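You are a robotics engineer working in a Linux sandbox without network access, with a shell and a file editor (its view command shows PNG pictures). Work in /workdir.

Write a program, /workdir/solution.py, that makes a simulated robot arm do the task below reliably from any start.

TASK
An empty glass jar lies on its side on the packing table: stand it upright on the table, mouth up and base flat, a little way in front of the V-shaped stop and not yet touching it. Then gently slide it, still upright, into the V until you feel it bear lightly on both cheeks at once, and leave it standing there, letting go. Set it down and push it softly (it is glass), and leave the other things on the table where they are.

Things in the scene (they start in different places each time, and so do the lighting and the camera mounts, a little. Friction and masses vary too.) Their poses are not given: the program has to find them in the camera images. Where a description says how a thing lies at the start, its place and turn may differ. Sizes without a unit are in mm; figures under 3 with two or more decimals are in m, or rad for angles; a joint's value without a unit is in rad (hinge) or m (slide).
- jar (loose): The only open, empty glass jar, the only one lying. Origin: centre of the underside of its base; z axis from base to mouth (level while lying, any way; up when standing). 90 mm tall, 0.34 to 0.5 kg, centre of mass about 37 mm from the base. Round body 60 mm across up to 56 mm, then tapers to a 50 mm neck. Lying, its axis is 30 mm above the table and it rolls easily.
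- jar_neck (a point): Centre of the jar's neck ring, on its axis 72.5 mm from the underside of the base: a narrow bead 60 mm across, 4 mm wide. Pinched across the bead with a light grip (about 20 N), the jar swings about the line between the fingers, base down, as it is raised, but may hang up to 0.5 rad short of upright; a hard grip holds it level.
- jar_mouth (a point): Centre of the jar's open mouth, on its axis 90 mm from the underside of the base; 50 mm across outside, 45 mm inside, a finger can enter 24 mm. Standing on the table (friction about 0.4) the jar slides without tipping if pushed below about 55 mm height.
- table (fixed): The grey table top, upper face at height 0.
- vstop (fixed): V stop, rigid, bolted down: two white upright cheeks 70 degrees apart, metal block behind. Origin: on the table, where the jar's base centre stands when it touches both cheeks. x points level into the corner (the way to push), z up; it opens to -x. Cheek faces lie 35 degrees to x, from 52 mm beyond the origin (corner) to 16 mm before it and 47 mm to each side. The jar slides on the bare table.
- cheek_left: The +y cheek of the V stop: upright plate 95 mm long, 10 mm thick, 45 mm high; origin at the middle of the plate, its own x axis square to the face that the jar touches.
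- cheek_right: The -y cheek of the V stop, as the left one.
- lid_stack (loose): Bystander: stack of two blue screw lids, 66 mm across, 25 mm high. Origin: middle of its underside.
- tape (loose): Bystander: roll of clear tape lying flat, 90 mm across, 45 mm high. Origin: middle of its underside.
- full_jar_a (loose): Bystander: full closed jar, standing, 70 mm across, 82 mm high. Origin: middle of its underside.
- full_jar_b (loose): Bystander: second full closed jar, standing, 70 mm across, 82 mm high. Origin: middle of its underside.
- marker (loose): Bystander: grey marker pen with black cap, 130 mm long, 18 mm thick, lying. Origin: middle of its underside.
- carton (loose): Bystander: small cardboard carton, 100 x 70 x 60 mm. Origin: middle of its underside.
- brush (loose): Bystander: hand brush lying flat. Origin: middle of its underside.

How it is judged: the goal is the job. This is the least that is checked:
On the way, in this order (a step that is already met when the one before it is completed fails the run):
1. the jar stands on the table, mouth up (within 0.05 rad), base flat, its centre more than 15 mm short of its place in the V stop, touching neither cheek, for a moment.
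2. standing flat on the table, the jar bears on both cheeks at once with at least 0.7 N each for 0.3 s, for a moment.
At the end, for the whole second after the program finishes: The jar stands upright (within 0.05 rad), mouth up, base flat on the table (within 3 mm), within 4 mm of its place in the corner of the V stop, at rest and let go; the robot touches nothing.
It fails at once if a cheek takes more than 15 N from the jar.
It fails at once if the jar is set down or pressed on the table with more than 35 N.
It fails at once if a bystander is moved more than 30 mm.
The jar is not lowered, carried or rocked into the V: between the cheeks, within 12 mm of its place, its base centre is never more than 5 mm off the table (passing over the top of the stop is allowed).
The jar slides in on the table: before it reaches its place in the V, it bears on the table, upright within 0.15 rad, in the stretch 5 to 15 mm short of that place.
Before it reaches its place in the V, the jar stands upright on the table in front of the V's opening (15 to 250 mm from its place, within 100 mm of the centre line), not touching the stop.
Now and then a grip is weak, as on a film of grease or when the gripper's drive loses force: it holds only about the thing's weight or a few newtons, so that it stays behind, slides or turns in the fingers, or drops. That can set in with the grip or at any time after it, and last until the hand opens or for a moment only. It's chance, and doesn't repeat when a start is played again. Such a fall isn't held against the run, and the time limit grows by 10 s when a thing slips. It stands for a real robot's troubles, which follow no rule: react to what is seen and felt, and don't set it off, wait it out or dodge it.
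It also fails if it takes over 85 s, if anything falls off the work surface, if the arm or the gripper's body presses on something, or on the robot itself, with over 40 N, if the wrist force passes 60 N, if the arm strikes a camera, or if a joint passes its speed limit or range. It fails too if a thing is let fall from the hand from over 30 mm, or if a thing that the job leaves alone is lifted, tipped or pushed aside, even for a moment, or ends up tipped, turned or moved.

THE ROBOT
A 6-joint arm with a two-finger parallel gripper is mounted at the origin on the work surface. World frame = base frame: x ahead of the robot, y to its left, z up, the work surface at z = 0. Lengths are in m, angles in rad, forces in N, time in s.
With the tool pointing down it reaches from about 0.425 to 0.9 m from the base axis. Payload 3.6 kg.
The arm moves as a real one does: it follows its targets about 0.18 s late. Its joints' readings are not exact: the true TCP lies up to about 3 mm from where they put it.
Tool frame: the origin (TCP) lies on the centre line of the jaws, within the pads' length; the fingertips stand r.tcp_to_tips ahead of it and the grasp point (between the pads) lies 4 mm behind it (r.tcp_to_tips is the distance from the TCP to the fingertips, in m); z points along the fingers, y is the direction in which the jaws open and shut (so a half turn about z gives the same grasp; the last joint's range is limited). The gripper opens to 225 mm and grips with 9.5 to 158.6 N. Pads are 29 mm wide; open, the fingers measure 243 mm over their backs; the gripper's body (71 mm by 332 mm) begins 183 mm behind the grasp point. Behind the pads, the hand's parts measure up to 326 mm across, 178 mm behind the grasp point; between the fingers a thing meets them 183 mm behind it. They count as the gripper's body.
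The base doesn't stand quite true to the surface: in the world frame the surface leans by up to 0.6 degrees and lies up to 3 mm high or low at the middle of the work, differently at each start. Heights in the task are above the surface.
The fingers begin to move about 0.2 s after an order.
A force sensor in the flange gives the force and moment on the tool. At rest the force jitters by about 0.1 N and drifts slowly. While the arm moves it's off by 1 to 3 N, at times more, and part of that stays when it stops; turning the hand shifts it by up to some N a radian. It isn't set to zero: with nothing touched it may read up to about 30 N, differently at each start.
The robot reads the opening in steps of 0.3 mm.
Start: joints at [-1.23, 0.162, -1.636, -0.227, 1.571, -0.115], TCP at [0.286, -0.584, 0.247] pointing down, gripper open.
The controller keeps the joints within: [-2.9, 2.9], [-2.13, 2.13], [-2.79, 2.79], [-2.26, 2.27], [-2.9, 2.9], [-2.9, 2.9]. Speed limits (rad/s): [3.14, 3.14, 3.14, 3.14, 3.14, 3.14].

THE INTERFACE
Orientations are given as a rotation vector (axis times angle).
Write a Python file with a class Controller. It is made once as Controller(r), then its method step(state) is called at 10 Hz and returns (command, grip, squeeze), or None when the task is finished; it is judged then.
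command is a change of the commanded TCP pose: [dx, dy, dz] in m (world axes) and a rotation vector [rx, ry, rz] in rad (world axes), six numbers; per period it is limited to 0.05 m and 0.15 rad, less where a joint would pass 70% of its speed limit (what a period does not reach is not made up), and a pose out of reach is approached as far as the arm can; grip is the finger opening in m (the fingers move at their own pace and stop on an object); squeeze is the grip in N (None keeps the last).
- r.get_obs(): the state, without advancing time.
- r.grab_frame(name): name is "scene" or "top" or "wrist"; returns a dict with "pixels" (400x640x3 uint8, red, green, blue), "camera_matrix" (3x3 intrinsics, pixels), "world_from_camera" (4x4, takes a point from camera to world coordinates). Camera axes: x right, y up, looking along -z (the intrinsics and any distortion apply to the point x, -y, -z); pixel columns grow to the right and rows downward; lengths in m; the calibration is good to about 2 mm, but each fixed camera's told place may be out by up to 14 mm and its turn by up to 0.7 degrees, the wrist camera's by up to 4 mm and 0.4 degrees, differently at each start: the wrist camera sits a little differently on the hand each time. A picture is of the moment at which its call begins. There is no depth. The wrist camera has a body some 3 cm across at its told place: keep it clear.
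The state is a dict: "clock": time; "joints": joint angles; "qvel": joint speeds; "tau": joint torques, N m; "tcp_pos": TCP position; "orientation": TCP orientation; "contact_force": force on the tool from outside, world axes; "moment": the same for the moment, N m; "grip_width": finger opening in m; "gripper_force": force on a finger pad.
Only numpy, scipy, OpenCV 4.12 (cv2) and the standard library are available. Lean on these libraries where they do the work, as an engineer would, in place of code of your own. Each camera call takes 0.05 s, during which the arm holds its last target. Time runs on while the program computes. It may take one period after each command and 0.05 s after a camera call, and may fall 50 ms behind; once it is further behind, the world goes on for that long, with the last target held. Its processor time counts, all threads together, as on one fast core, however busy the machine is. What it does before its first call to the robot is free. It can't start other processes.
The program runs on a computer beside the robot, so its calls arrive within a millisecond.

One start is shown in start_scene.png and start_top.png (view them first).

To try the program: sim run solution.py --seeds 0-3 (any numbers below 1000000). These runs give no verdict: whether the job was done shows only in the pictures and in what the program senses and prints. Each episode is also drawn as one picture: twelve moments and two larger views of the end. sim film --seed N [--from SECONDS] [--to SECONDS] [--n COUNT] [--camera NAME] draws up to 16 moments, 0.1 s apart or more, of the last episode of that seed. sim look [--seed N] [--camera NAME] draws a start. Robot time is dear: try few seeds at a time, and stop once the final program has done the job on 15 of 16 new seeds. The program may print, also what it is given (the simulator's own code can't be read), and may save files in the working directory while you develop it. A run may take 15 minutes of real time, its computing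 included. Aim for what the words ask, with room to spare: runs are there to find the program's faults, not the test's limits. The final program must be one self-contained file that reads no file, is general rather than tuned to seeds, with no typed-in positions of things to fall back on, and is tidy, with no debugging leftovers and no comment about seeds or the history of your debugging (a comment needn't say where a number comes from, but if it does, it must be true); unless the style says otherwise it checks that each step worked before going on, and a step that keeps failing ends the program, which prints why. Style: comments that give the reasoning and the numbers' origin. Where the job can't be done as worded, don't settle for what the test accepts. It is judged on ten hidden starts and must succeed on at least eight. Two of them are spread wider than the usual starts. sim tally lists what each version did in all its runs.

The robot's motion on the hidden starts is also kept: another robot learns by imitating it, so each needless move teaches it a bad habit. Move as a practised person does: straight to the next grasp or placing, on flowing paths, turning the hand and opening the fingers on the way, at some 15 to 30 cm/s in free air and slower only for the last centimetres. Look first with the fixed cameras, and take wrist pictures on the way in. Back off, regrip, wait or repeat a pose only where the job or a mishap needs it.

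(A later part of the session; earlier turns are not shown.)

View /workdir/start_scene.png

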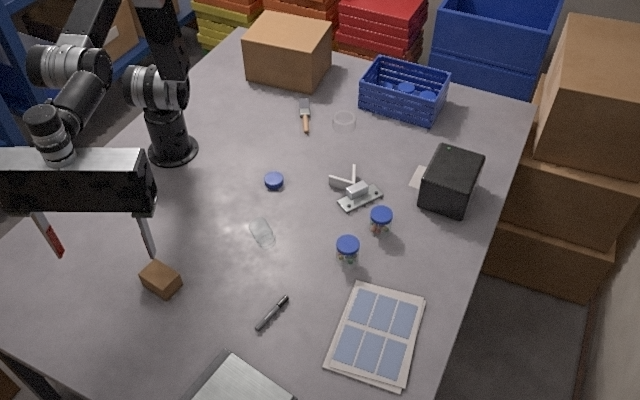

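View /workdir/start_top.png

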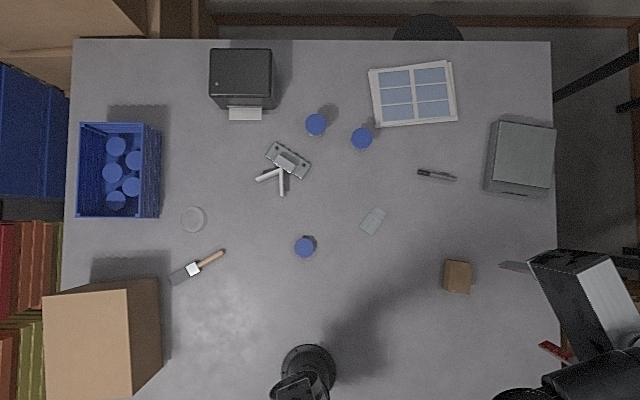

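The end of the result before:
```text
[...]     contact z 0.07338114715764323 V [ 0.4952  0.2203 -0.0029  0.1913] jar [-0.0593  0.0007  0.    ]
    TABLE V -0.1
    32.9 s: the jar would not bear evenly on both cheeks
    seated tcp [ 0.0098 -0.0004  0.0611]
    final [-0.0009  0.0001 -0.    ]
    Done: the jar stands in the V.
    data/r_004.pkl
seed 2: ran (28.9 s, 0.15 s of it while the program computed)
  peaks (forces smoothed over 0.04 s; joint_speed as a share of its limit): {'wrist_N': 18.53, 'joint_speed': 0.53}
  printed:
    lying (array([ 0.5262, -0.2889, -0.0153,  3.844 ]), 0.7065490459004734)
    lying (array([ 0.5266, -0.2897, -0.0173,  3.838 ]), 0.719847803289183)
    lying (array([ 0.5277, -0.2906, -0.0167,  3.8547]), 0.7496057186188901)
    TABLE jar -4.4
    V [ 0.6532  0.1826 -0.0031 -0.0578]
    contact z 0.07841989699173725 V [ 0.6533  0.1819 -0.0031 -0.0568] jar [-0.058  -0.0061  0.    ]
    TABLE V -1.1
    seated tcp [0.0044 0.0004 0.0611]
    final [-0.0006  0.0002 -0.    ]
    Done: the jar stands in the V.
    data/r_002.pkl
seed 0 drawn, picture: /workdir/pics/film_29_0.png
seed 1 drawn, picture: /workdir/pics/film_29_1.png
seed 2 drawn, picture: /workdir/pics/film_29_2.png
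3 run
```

```bash
cd /workdir; cat > s.py <<'E'
import pickle,sys,numpy as np
np.set_printoptions(precision=1,suppress=True,linewidth=200)
log,fr,vs=pickle.load(open('data/r_%03d.pkl'%int(sys.argv[1]),'rb'))
V=vs['stop'];c,s=np.cos(V[3]),np.sin(V[3]);R=np.array([[c,-s,0],[s,c,0],[0,0,1]])
tags=sys.argv[2].split(',');m0=None;k=0
for i,l in enumerate(log):
  if l['tag'].split('/')[0] in tags:
    if m0 is None or 0<l['gripper_force']<1.2 and l['tag']=='slide': m0=l['moment'];f0=l['contact_force']
    if k%int(sys.argv[3] if len(sys.argv)>3 else 1)==0: print('%.2f'%l['clock'],l['tag'],(l['cmd']-V[:3])@R*1e3,(l['tcp_pos']-V[:3])@R*1e3,(l['contact_force']-f0)@R,'side %.2f'%((l['moment']-m0)@R[:,0]/.36),'w %.1f'%(l['grip_width']*1e3),'P %.2f'%(2*l['gripper_force']))
    k+=1
E
python3 s.py 3 slide,seat | awk 'NR>12'; echo; python3 s.py 4 slide,seat 2; echo; python3 s.py 2 slide,seat 2
```

```text
21.31 slide [-16.   -6.1  61. ] [-25.8  -6.6  61.6] [0. 0. 0.] side 0.00 w 68.1 P 1.83
21.41 slide [-12.9  -6.1  61. ] [-21.9  -6.5  61.6] [0. 0. 0.] side 0.00 w 68.1 P 1.81
21.51 slide [-10.3  -6.   61. ] [-18.2  -6.5  61.6] [0. 0. 0.] side 0.00 w 68.1 P 1.80
21.61 slide [-8.1 -6.  61. ] [-14.9  -6.4  61.5] [0. 0. 0.] side 0.00 w 68.1 P 1.80
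21.71 slide [-6.2 -6.  61. ] [-12.   -6.4  61.5] [0. 0. 0.] side 0.00 w 68.1 P 1.80
21.81 slide [-4.6 -5.9 61. ] [-9.5 -6.3 61.5] [0. 0. 0.] side 0.00 w 68.1 P 1.80
21.91 slide [-3.3 -5.9 61. ] [-7.4 -6.3 61.5] [0. 0. 0.] side 0.00 w 68.1 P 1.80
22.01 slide [-2.1 -5.9 61. ] [-5.7 -6.3 61.5] [0. 0. 0.] side 0.00 w 68.1 P 1.80
22.11 slide [-1.1 -5.9 61. ] [-4.1 -6.3 61.5] [0. 0. 0.] side 0.00 w 68.1 P 1.81
22.21 slide [-0.3 -5.8 61. ] [-2.8 -6.2 61.5] [0. 0. 0.] side 0.00 w 68.1 P 1.81
22.31 slide [ 0.4 -5.8 61. ] [-1.7 -6.2 61.5] [0. 0. 0.] side 0.00 w 68.1 P 1.81
22.41 slide [ 1.  -5.8 61. ] [-0.7 -6.2 61.5] [0. 0. 0.] side 0.00 w 68.1 P 1.81
22.51 seat [ 1.3 -5.8 61. ] [ 0.  -6.2 61.5] [-0.1  0.1  0.3] side -0.06 w 68.1 P 1.82
22.61 seat [ 1.6 -5.8 61. ] [ 0.7 -6.2 61.5] [-0.5 -0.3  0.2] side -0.11 w 68.1 P 1.81
22.71 seat [ 1.9 -5.8 61. ] [ 1.2 -6.1 61.5] [ 0.2 -0.1  0.1] side -0.06 w 68.1 P 1.82
22.81 seat [ 2.2 -5.8 61. ] [ 1.6 -6.2 61.5] [-0.2 -0.2 -0.1] side -0.04 w 68.1 P 1.82
22.91 seat [ 2.5 -5.8 61. ] [ 1.9 -6.1 61.5] [-0.2  0.1  0.2] side -0.09 w 68.1 P 1.82
23.01 seat [ 2.8 -5.8 61. ] [ 2.2 -6.2 61.5] [-0.3  0.   0.2] side -0.11 w 68.1 P 1.82
23.11 seat [ 3.1 -5.8 61. ] [ 2.5 -6.2 61.5] [-0.2 -0.3  0.2] side -0.14 w 68.1 P 1.82
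23.21 seat [ 3.4 -5.8 61. ] [ 2.8 -6.1 61.5] [-0.2 -0.1  0. ] side -0.13 w 68.1 P 1.82
23.31 seat [ 3.7 -5.8 61. ] [ 3.1 -6.1 61.5] [-0.3 -0.   0. ] side -0.11 w 68.1 P 1.82
23.41 seat [ 4.  -5.8 61. ] [ 3.4 -6.1 61.5] [-0.2 -0.2  0.1] side -0.11 w 68.1 P 1.82
23.51 seat [ 4.3 -5.8 61. ] [ 3.6 -6.1 61.4] [-1.1 -0.4  0.4] side -0.55 w 68.1 P 2.80
23.61 seat [ 4.5 -6.  61. ] [ 3.7 -6.2 61.3] [-2.1 -1.2  0.6] side -1.08 w 68.1 P 3.89
23.71 seat [ 4.6 -6.2 61. ] [ 3.9 -6.3 61.2] [-3.5 -1.9  1.1] side -1.60 w 68.1 P 5.04
23.81 seat [ 4.7 -6.4 61. ] [ 4.  -6.4 61.1] [-3.8 -2.   1.2] side -1.83 w 68.1 P 5.56
23.91 seat [ 4.8 -6.7 61. ] [ 4.2 -6.6 61.1] [-3.6 -2.2  1.2] side -1.83 w 68.1 P 5.55
24.01 seat [ 4.9 -6.9 61. ] [ 4.3 -6.8 61.1] [-3.8 -1.9  1.1] side -1.69 w 68.1 P 5.25
24.11 seat [ 5.  -7.1 61. ] [ 4.5 -7.  61.1] [-2.8 -1.4  0.9] side -1.42 w 68.1 P 4.77
24.21 seat [ 5.2 -7.3 61. ] [ 4.6 -7.2 61.1] [-2.7 -1.5  0.7] side -1.42 w 68.1 P 4.62
24.31 seat [ 5.2 -7.4 61. ] [ 4.7 -7.4 61.1] [-3.6 -1.   0.9] side -0.80 w 68.1 P 5.57
24.41 seat [ 5.3 -7.3 61. ] [ 4.8 -7.5 61.2] [-4.6  0.2  1.3] side 0.20 w 68.1 P 6.47
24.51 seat [ 5.3 -7.1 61. ] [ 4.8 -7.5 61.2] [-5.2  0.4  1.4] side 0.80 w 68.1 P 7.15
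24.61 seat [ 5.2 -7.  61. ] [ 4.8 -7.5 61.2] [-5.4  0.8  1.3] side 0.79 w 68.1 P 7.52
24.71 seat [ 5.2 -6.9 61. ] [ 4.9 -7.5 61.2] [-6.   0.4  1. ] side 0.60 w 68.1 P 7.85
24.81 seat [ 5.1 -6.8 61. ] [ 4.9 -7.5 61.2] [-6.6  0.4  0.9] side 0.57 w 68.1 P 8.19
24.91 seat [ 5.  -6.7 61. ] [ 4.9 -7.5 61.3] [-6.7  0.4  1. ] side 0.48 w 68.1 P 8.33
28.18 slide [-1.4  1.7 61. ] [-1.4  1.6 69.7] [ 2.  -0.4 -0.7] side -0.10 w 80.1 P 0.00
28.28 slide [ 0.3  1.3 61. ] [-2.1  1.6 65.1] [ 1.3 -0.2  0.2] side -0.10 w 80.1 P 0.00
28.38 slide [ 1.8  1.  61. ] [-1.9  1.6 63. ] [ 2.9 -0.2  1.3] side -0.05 w 80.1 P 0.00
28.48 slide [ 3.1  0.8 61. ] [-2.4  1.4 60.9] [ 2.  -0.5  0.6] side -0.06 w 80.1 P 0.00
28.58 slide [ 4.2  0.6 61. ] [-3.   1.2 59.1] [ 2.8 -0.4  0.3] side -0.09 w 80.1 P 0.00
28.68 slide [ 5.1  0.4 61. ] [-1.5  1.5 59.2] [2.2 0.1 0.6] side 0.01 w 80.1 P 0.00
28.78 slide [ 5.9  0.2 61. ] [ 1.5  1.5 60.4] [ 1.6 -0.5  1.1] side -0.03 w 80.1 P 0.00
28.88 slide [ 6.5  0.1 61. ] [ 4.   1.2 61.3] [ 1.3 -0.8  0.6] side -0.06 w 80.1 P 0.00
28.98 slide [ 7. -0. 61.] [ 5.9  0.9 61.9] [ 2.4 -0.2  0.5] side -0.14 w 80.1 P 0.00
29.08 seat [ 7.3 -0.  61. ] [ 6.9  0.6 62.1] [ 2.  -0.2  0.8] side -0.12 w 80.1 P 0.00
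29.18 seat [ 7.6  0.  61. ] [ 7.1  0.1 61.8] [ 1.8 -0.5  0.4] side -0.13 w 80.1 P 0.00
29.28 seat [ 7.9  0.  61. ] [ 7.5 -0.  61.7] [ 1.8 -0.6  0.3] side -0.06 w 80.1 P 0.00
29.38 seat [ 8.2  0.  61. ] [ 7.7 -0.1 61.6] [ 2.  -0.5  0.4] side -0.07 w 80.1 P 0.00
29.48 seat [ 8.5  0.  61. ] [ 8.  -0.2 61.5] [ 2.1 -0.2  0.5] side -0.07 w 80.1 P 0.00
29.58 seat [ 8.8  0.  61. ] [ 8.2 -0.2 61.6] [ 1.6 -0.1  0.4] side -0.08 w 80.1 P 0.00
29.68 seat [ 9.1  0.  61. ] [ 8.5 -0.2 61.5] [ 1.8 -0.2  0.2] side -0.03 w 80.1 P 0.00
29.78 seat [ 9.4  0.  61. ] [ 8.7 -0.2 61.5] [0.7 0.1 1.1] side -0.05 w 80.1 P 1.09
29.88 seat [ 9.6 -0.  61. ] [ 8.8 -0.2 61.4] [-1.2 -0.2  2.6] side -0.08 w 80.1 P 3.17
29.98 seat [ 9.9  0.  61. ] [ 9.1 -0.2 61.4] [-0.4  0.2  2. ] side -0.01 w 80.1 P 2.70
30.08 seat [10.2  0.  61. ] [ 9.4 -0.2 61.4] [-0.5 -0.2  1.6] side -0.05 w 80.1 P 2.56
30.18 seat [10.4  0.  61. ] [ 9.7 -0.2 61.4] [-0.4 -0.3  1.8] side 0.05 w 80.1 P 2.46
30.28 seat [10.7  0.  61. ] [10.  -0.2 61.4] [-0.3  0.   1.5] side -0.08 w 80.1 P 2.39
30.38 seat [10.9 -0.  61. ] [10.2 -0.2 61.4] [-2.2 -0.2  2.4] side -0.34 w 80.1 P 4.27
30.48 seat [10.9 -0.2 61. ] [10.2 -0.1 61.3] [-4.9 -1.2  5.5] side -1.13 w 80.1 P 6.96
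30.58 seat [10.8 -0.4 61. ] [10.3 -0.1 61.3] [-6.1 -1.6  6.2] side -1.29 w 80.1 P 8.09
30.68 seat [10.7 -0.6 61. ] [10.3 -0.1 61.3] [-6.4 -1.3  6.8] side -1.12 w 80.1 P 8.45
30.78 seat [10.6 -0.7 61. ] [10.3 -0.1 61.3] [-6.7 -0.8  7. ] side -0.86 w 80.1 P 8.82
30.88 seat [10.5 -0.8 61. ] [10.3 -0.1 61.2] [-7.1 -0.8  7.2] side -0.70 w 80.1 P 9.12
30.98 seat [10.3 -0.9 61. ] [10.3 -0.1 61.2] [-7.3 -0.8  7.2] side -0.61 w 80.1 P 9.37

20.45 slide [-59.2   6.9  71.6] [-60.7   6.7  76.6] [0. 0. 0.] side 0.00 w 68.4 P 0.00
20.65 slide [-56.2   6.8  61.6] [-59.6   6.8  76.2] [-1.7 -0.   0.3] side -0.07 w 68.1 P 0.00
20.85 slide [-48.2   6.7  61. ] [-53.7   6.9  69. ] [0. 0. 0.] side 0.00 w 68.1 P 2.24
21.05 slide [-40.2   6.6  61. ] [-53.6   6.2  60.3] [ 1.8  0.1 -2.2] side -0.07 w 68.1 P 0.00
21.25 slide [-32.2   6.5  61. ] [-45.2   6.2  59.9] [0. 0. 0.] side 0.00 w 68.1 P 1.26
21.45 slide [-24.2   6.4  61. ] [-34.5   6.4  61.7] [0. 0. 0.] side 0.00 w 68.1 P 1.26
21.65 slide [-16.5   6.4  61. ] [-25.4   6.4  62.4] [0. 0. 0.] side 0.00 w 68.1 P 1.28
21.85 slide [-10.7   6.3  61. ] [-18.6   6.2  61.9] [0. 0. 0.] side 0.00 w 68.1 P 1.35
22.05 slide [-6.5  6.2 61. ] [-12.4   6.1  61.7] [0. 0. 0.] side 0.00 w 68.1 P 1.42
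22.25 slide [-3.5  6.2 61. ] [-7.8  6.1 61.6] [0. 0. 0.] side 0.00 w 68.1 P 1.45
22.45 slide [-1.3  6.2 61. ] [-4.4  6.  61.6] [0. 0. 0.] side 0.00 w 68.1 P 1.45
22.65 slide [ 0.3  6.2 61. ] [-2.   6.  61.6] [0. 0. 0.] side 0.00 w 68.1 P 1.43
22.85 seat [ 1.2  6.2 61. ] [-0.2  5.9 61.5] [ 0.2  0.  -0. ] side -0.01 w 68.1 P 1.41
23.05 seat [ 1.8  6.1 61. ] [ 1.   6.  61.5] [-0.2  0.5 -0.1] side -0.07 w 68.1 P 1.40
23.25 seat [ 2.4  6.1 61. ] [ 1.6  5.9 61.5] [-0.2  0.1  0.2] side -0.07 w 68.1 P 1.40
23.45 seat [ 3.   6.1 61. ] [ 2.2  5.9 61.5] [-0.1  0.4  0.1] side -0.05 w 68.1 P 1.39
23.65 seat [ 3.6  6.1 61. ] [ 2.9  5.9 61.5] [-0.5  0.2  0. ] side -0.01 w 68.1 P 1.39
23.85 seat [ 4.2  6.1 61. ] [ 3.5  5.9 61.5] [-0.5 -0.3  0.3] side -0.20 w 68.1 P 1.95
24.05 seat [ 4.5  5.7 61. ] [ 3.7  5.8 61.3] [-4.6 -1.5  3.4] side -1.75 w 68.1 P 5.80
24.25 seat [ 4.4  5.3 61. ] [ 4.   5.6 61.3] [-6.5 -0.5  5.7] side -0.83 w 68.1 P 7.91
24.45 seat [ 4.2  5.8 61. ] [ 4.   5.5 61.3] [-7.4  2.7  5.8] side 2.30 w 68.1 P 8.64
24.65 seat [ 4.   6.5 61. ] [ 4.   5.4 61.2] [-7.4  2.9  5.6] side 2.25 w 68.1 P 8.63
24.85 seat [ 3.9  7.2 61. ] [ 3.9  5.5 61.2] [-7.1  2.5  5.7] side 2.28 w 68.1 P 8.63
25.05 seat [ 3.7  7.9 61. ] [ 4.   5.4 61.3] [-7.4  2.7  5.6] side 2.31 w 68.1 P 8.63
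25.25 seat [ 3.5  8.6 61. ] [ 4.   5.5 61.2] [-7.2  2.7  5.7] side 2.32 w 68.1 P 8.63
25.45 seat [ 3.3  9.3 61. ] [ 4.   5.4 61.3] [-7.3  2.7  5.7] side 2.28 w 68.1 P 8.63
25.65 seat [ 3.3  8.9 61. ] [ 3.9  5.7 61.3] [-5.1 -2.1  4. ] side -2.42 w 68.1 P 6.50
25.85 seat [ 3.4  8.3 61. ] [ 3.9  5.7 61.3] [-4.7 -1.6  3.7] side -1.96 w 68.1 P 6.29
26.05 seat [ 3.4  7.8 61. ] [ 3.9  5.7 61.3] [-4.8 -1.7  3.9] side -1.95 w 68.1 P 6.29
26.25 seat [ 3.5  7.2 61. ] [ 3.9  5.7 61.2] [-4.8 -1.7  3.7] side -1.98 w 68.1 P 6.29
26.45 seat [ 3.6  6.6 61. ] [ 3.9  5.7 61.3] [-5.  -1.7  3.8] side -1.93 w 68.1 P 6.30
26.65 seat [ 3.7  6.  61. ] [ 3.9  5.7 61.2] [-5.  -1.7  4. ] side -1.95 w 68.1 P 6.29
26.85 seat [ 3.7  5.5 61. ] [ 3.9  5.7 61.3] [-4.9 -1.7  3.9] side -1.92 w 68.1 P 6.29
27.05 seat [ 3.8  5.4 61. ] [ 3.9  5.5 61.2] [-6.2  2.1  4.6] side 1.54 w 68.1 P 7.57
27.25 seat [ 3.6  6.4 61. ] [ 4.   5.4 61.3] [-6.7  3.6  4.7] side 3.23 w 68.1 P 8.14
27.45 seat [ 3.5  7.3 61. ] [ 3.9  5.5 61.2] [-6.5  3.6  4.4] side 3.19 w 68.1 P 8.14
27.65 seat [ 3.4  8.3 61. ] [ 4.   5.4 61.3] [-6.7  3.5  4.3] side 3.22 w 68.1 P 8.14
27.85 seat [ 3.3  9.3 61. ] [ 4.   5.4 61.2] [-6.7  3.7  4.5] side 3.20 w 68.1 P 8.14
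28.05 seat [ 3.2  9.4 61. ] [ 3.9  5.7 61.2] [-4.7 -1.6  3.8] side -1.76 w 68.1 P 6.31
28.25 seat [ 3.5  8.8 61. ] [ 3.8  5.9 61.2] [-3.4 -2.1  2.1] side -2.11 w 68.1 P 4.80
28.45 seat [ 3.7  8.2 61. ] [ 3.8  5.8 61.2] [-3.3 -2.   2.2] side -2.13 w 68.1 P 4.80
28.65 seat [ 4.   7.6 61. ] [ 3.8  5.8 61.2] [-3.4 -2.1  2.1] side -2.17 w 68.1 P 4.81
28.85 seat [ 4.3  6.9 61. ] [ 3.9  5.8 61.3] [-3.3 -2.1  2. ] side -2.07 w 68.1 P 4.81
29.05 seat [ 4.5  6.3 61. ] [ 3.9  5.8 61.2] [-3.2 -2.2  2. ] side -2.12 w 68.1 P 4.81
29.25 seat [ 4.8  5.7 61. ] [ 3.8  5.8 61.2] [-3.2 -2.1  2.2] side -2.15 w 68.1 P 4.81
29.45 seat [ 4.9  5.9 61. ] [ 3.9  5.6 61.2] [-4.7  2.4  2.7] side 2.20 w 68.1 P 6.45
29.65 seat [ 4.4  6.6 61. ] [ 4.   5.6 61.1] [-9.4  2.   7.6] side 1.72 w 68.1 P 11.10
29.85 seat [ 3.9  7.1 61. ] [ 4.1  5.6 61.1] [-9.4  1.9  7.9] side 1.72 w 68.1 P 11.21
30.05 seat [ 3.4  7.6 61. ] [ 4.   5.6 61.1] [-9.7  1.8  8.1] side 1.67 w 68.1 P 11.21
30.25 seat [ 3.   8.1 61. ] [ 4.   5.6 61.1] [-9.6  1.9  8. ] side 1.67 w 68.1 P 11.21
30.45 seat [ 2.5  8.6 61. ] [ 4.1  5.6 61.1] [-9.5  1.9  7.8] side 1.65 w 68.1 P 11.21
30.65 seat [ 2.   9.1 61. ] [ 4.   5.6 61.1] [-9.4  1.9  8.2] side 1.70 w 68.1 P 11.21
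30.85 seat [ 1.5  9.2 61. ] [ 4.   5.7 61.1] [-8.8 -0.8  7.2] side -0.92 w 68.1 P 10.22
31.05 seat [ 1.3  8.5 61. ] [ 4.   5.8 61.1] [-7.2 -2.5  4.9] side -2.55 w 68.1 P 8.71
31.25 seat [ 1.1  7.7 61. ] [ 4.   5.8 61.1] [-6.9 -2.5  5. ] side -2.61 w 68.1 P 8.71
31.45 seat [ 0.9  6.9 61. ] [ 4.   5.8 61.1] [-7.3 -2.6  5.1] side -2.55 w 68.1 P 8.71
31.65 seat [ 0.7  6.1 61. ] [ 4.   5.8 61.1] [-7.2 -2.4  5.3] side -2.60 w 68.1 P 8.71
31.85 seat [ 0.4  5.4 61. ] [ 4.   5.8 61.1] [-7.1 -2.4  5.1] side -2.61 w 68.1 P 8.71
32.05 seat [ 1.   5.4 61. ] [ 2.8  5.5 60.5] [ 1.6 -0.1  0.3] side -0.12 w 68.1 P 0.00
32.25 seat [ 1.6  5.4 61. ] [ 0.8  5.  60.5] [ 1.2 -0.1  0.5] side -0.07 w 67.9 P 0.00
32.45 seat [ 2.2  5.4 61. ] [ 1.5  5.  61.3] [1.4 0.3 0.5] side -0.09 w 67.9 P 0.00
32.65 seat [ 2.8  5.3 61. ] [ 1.6  4.9 61.4] [1.4 0.1 0.5] side -0.09 w 67.9 P 0.00
35.79 slide [ 1.8  0.1 61. ] [ 2.7 -0.  70.2] [ 1.8 -0.2  0.4] side -0.08 w 80.1 P 0.00
35.99 slide [ 4.1  0.1 61. ] [ 2.  -0.1 63.5] [ 1.3 -0.2  1.6] side -0.12 w 80.1 P 0.00
36.19 slide [ 5.9  0.  61. ] [ 1.1 -0.5 60.1] [1.2 0.1 0.9] side -0.07 w 80.1 P 0.00
36.39 slide [ 7. -0. 61.] [ 2.7 -0.6 59.7] [ 1.8 -1.   1. ] side -0.05 w 80.1 P 0.00
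36.59 seat [ 7.6 -0.  61. ] [ 6.3 -0.4 61.2] [ 0.9 -0.1  0.1] side 0.01 w 80.1 P 0.00
36.79 seat [ 8.2 -0.  61. ] [ 8.  -0.4 61.8] [ 1.1 -0.2  0. ] side -0.04 w 80.1 P 0.00
36.99 seat [ 8.8 -0.  61. ] [ 8.9 -0.3 62.1] [ 1.1 -0.2  0.6] side -0.05 w 80.1 P 0.00
37.19 seat [ 9.4 -0.  61. ] [ 9.3 -0.3 61.9] [1.2 0.  0.3] side -0.05 w 80.1 P 0.00
37.39 seat [10. -0. 61.] [ 9.5 -0.4 61.7] [0.9 0.4 0.9] side 0.01 w 80.1 P 0.63
37.59 seat [10.5 -0.  61. ] [ 9.6 -0.4 61.4] [-2.4  0.3  3.3] side -0.07 w 80.1 P 3.90
37.79 seat [10.5 -0.  61. ] [ 9.8 -0.4 61.2] [-6.1 -0.2  5.8] side -0.10 w 80.1 P 7.66

22.15 slide [-58.7  -6.1  76.8] [-60.1  -6.6  81.7] [0. 0. 0.] side 0.00 w 68.4 P 0.00
22.35 slide [-55.7  -5.7  64.8] [-59.7  -6.5  81.5] [-1.5 -0.3  0.2] side -0.29 w 68.1 P 0.00
22.55 slide [-47.8  -4.9  61. ] [-53.7  -5.1  75. ] [-3.3  0.   3.8] side -0.15 w 68.1 P 3.73
22.75 slide [-39.8  -4.1  61. ] [-52.6  -4.8  62.5] [ 0.6 -0.7 -3.9] side -0.10 w 68.1 P 0.00
22.95 slide [-31.8  -3.2  61. ] [-43.2  -3.3  61.5] [0. 0. 0.] side 0.00 w 68.1 P 1.57
23.15 slide [-23.9  -2.4  61. ] [-33.5  -3.   62.2] [0. 0. 0.] side 0.00 w 68.1 P 1.58
23.35 slide [-16.3  -1.6  61. ] [-26.1  -2.8  61.7] [0. 0. 0.] side 0.00 w 68.1 P 1.57
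23.55 slide [-10.6  -1.   61. ] [-18.5  -2.2  61.6] [0. 0. 0.] side 0.00 w 68.1 P 1.55
23.75 slide [-6.4 -0.6 61. ] [-12.3  -1.5  61.6] [0. 0. 0.] side 0.00 w 68.1 P 1.55
23.95 slide [-3.5 -0.3 61. ] [-7.7 -1.1 61.5] [0. 0. 0.] side 0.00 w 68.1 P 1.56
24.15 slide [-1.3 -0.  61. ] [-4.3 -0.7 61.5] [0. 0. 0.] side 0.00 w 68.1 P 1.56
24.35 slide [ 0.2  0.1 61. ] [-1.9 -0.4 61.5] [0. 0. 0.] side 0.00 w 68.1 P 1.56
24.55 seat [ 1.2  0.2 61. ] [-0.2 -0.3 61.5] [0.2 0.  0.1] side -0.08 w 68.1 P 1.57
24.75 seat [ 1.7  0.3 61. ] [ 1.  -0.1 61.5] [-0.2 -0.  -0.1] side -0.08 w 68.1 P 1.57
24.95 seat [ 2.3  0.4 61. ] [ 1.7 -0.1 61.5] [0.1 0.3 0.1] side -0.05 w 68.1 P 1.57
25.15 seat [ 2.9  0.4 61. ] [ 2.3 -0.  61.5] [-0.1  0.3 -0.3] side -0.06 w 68.1 P 1.57
25.35 seat [ 3.5  0.5 61. ] [ 2.9  0.  61.5] [-0.3 -0.  -0.5] side -0.09 w 68.1 P 1.57
25.55 seat [ 4.1  0.5 61. ] [ 3.5  0.1 61.5] [-0.5 -0.  -0.1] side -0.07 w 68.1 P 1.57
25.75 seat [ 4.7  0.6 61. ] [ 4.   0.2 61.5] [-1.2  0.3  0.5] side 0.32 w 68.1 P 2.42
25.95 seat [ 5.1  0.8 61. ] [ 4.3  0.5 61.3] [-3.2  0.3  1. ] side -0.02 w 68.1 P 4.71
26.15 seat [ 5.   0.7 61. ] [ 4.4  0.5 61.1] [-6.6 -0.6  3.5] side -0.78 w 68.1 P 8.34
```

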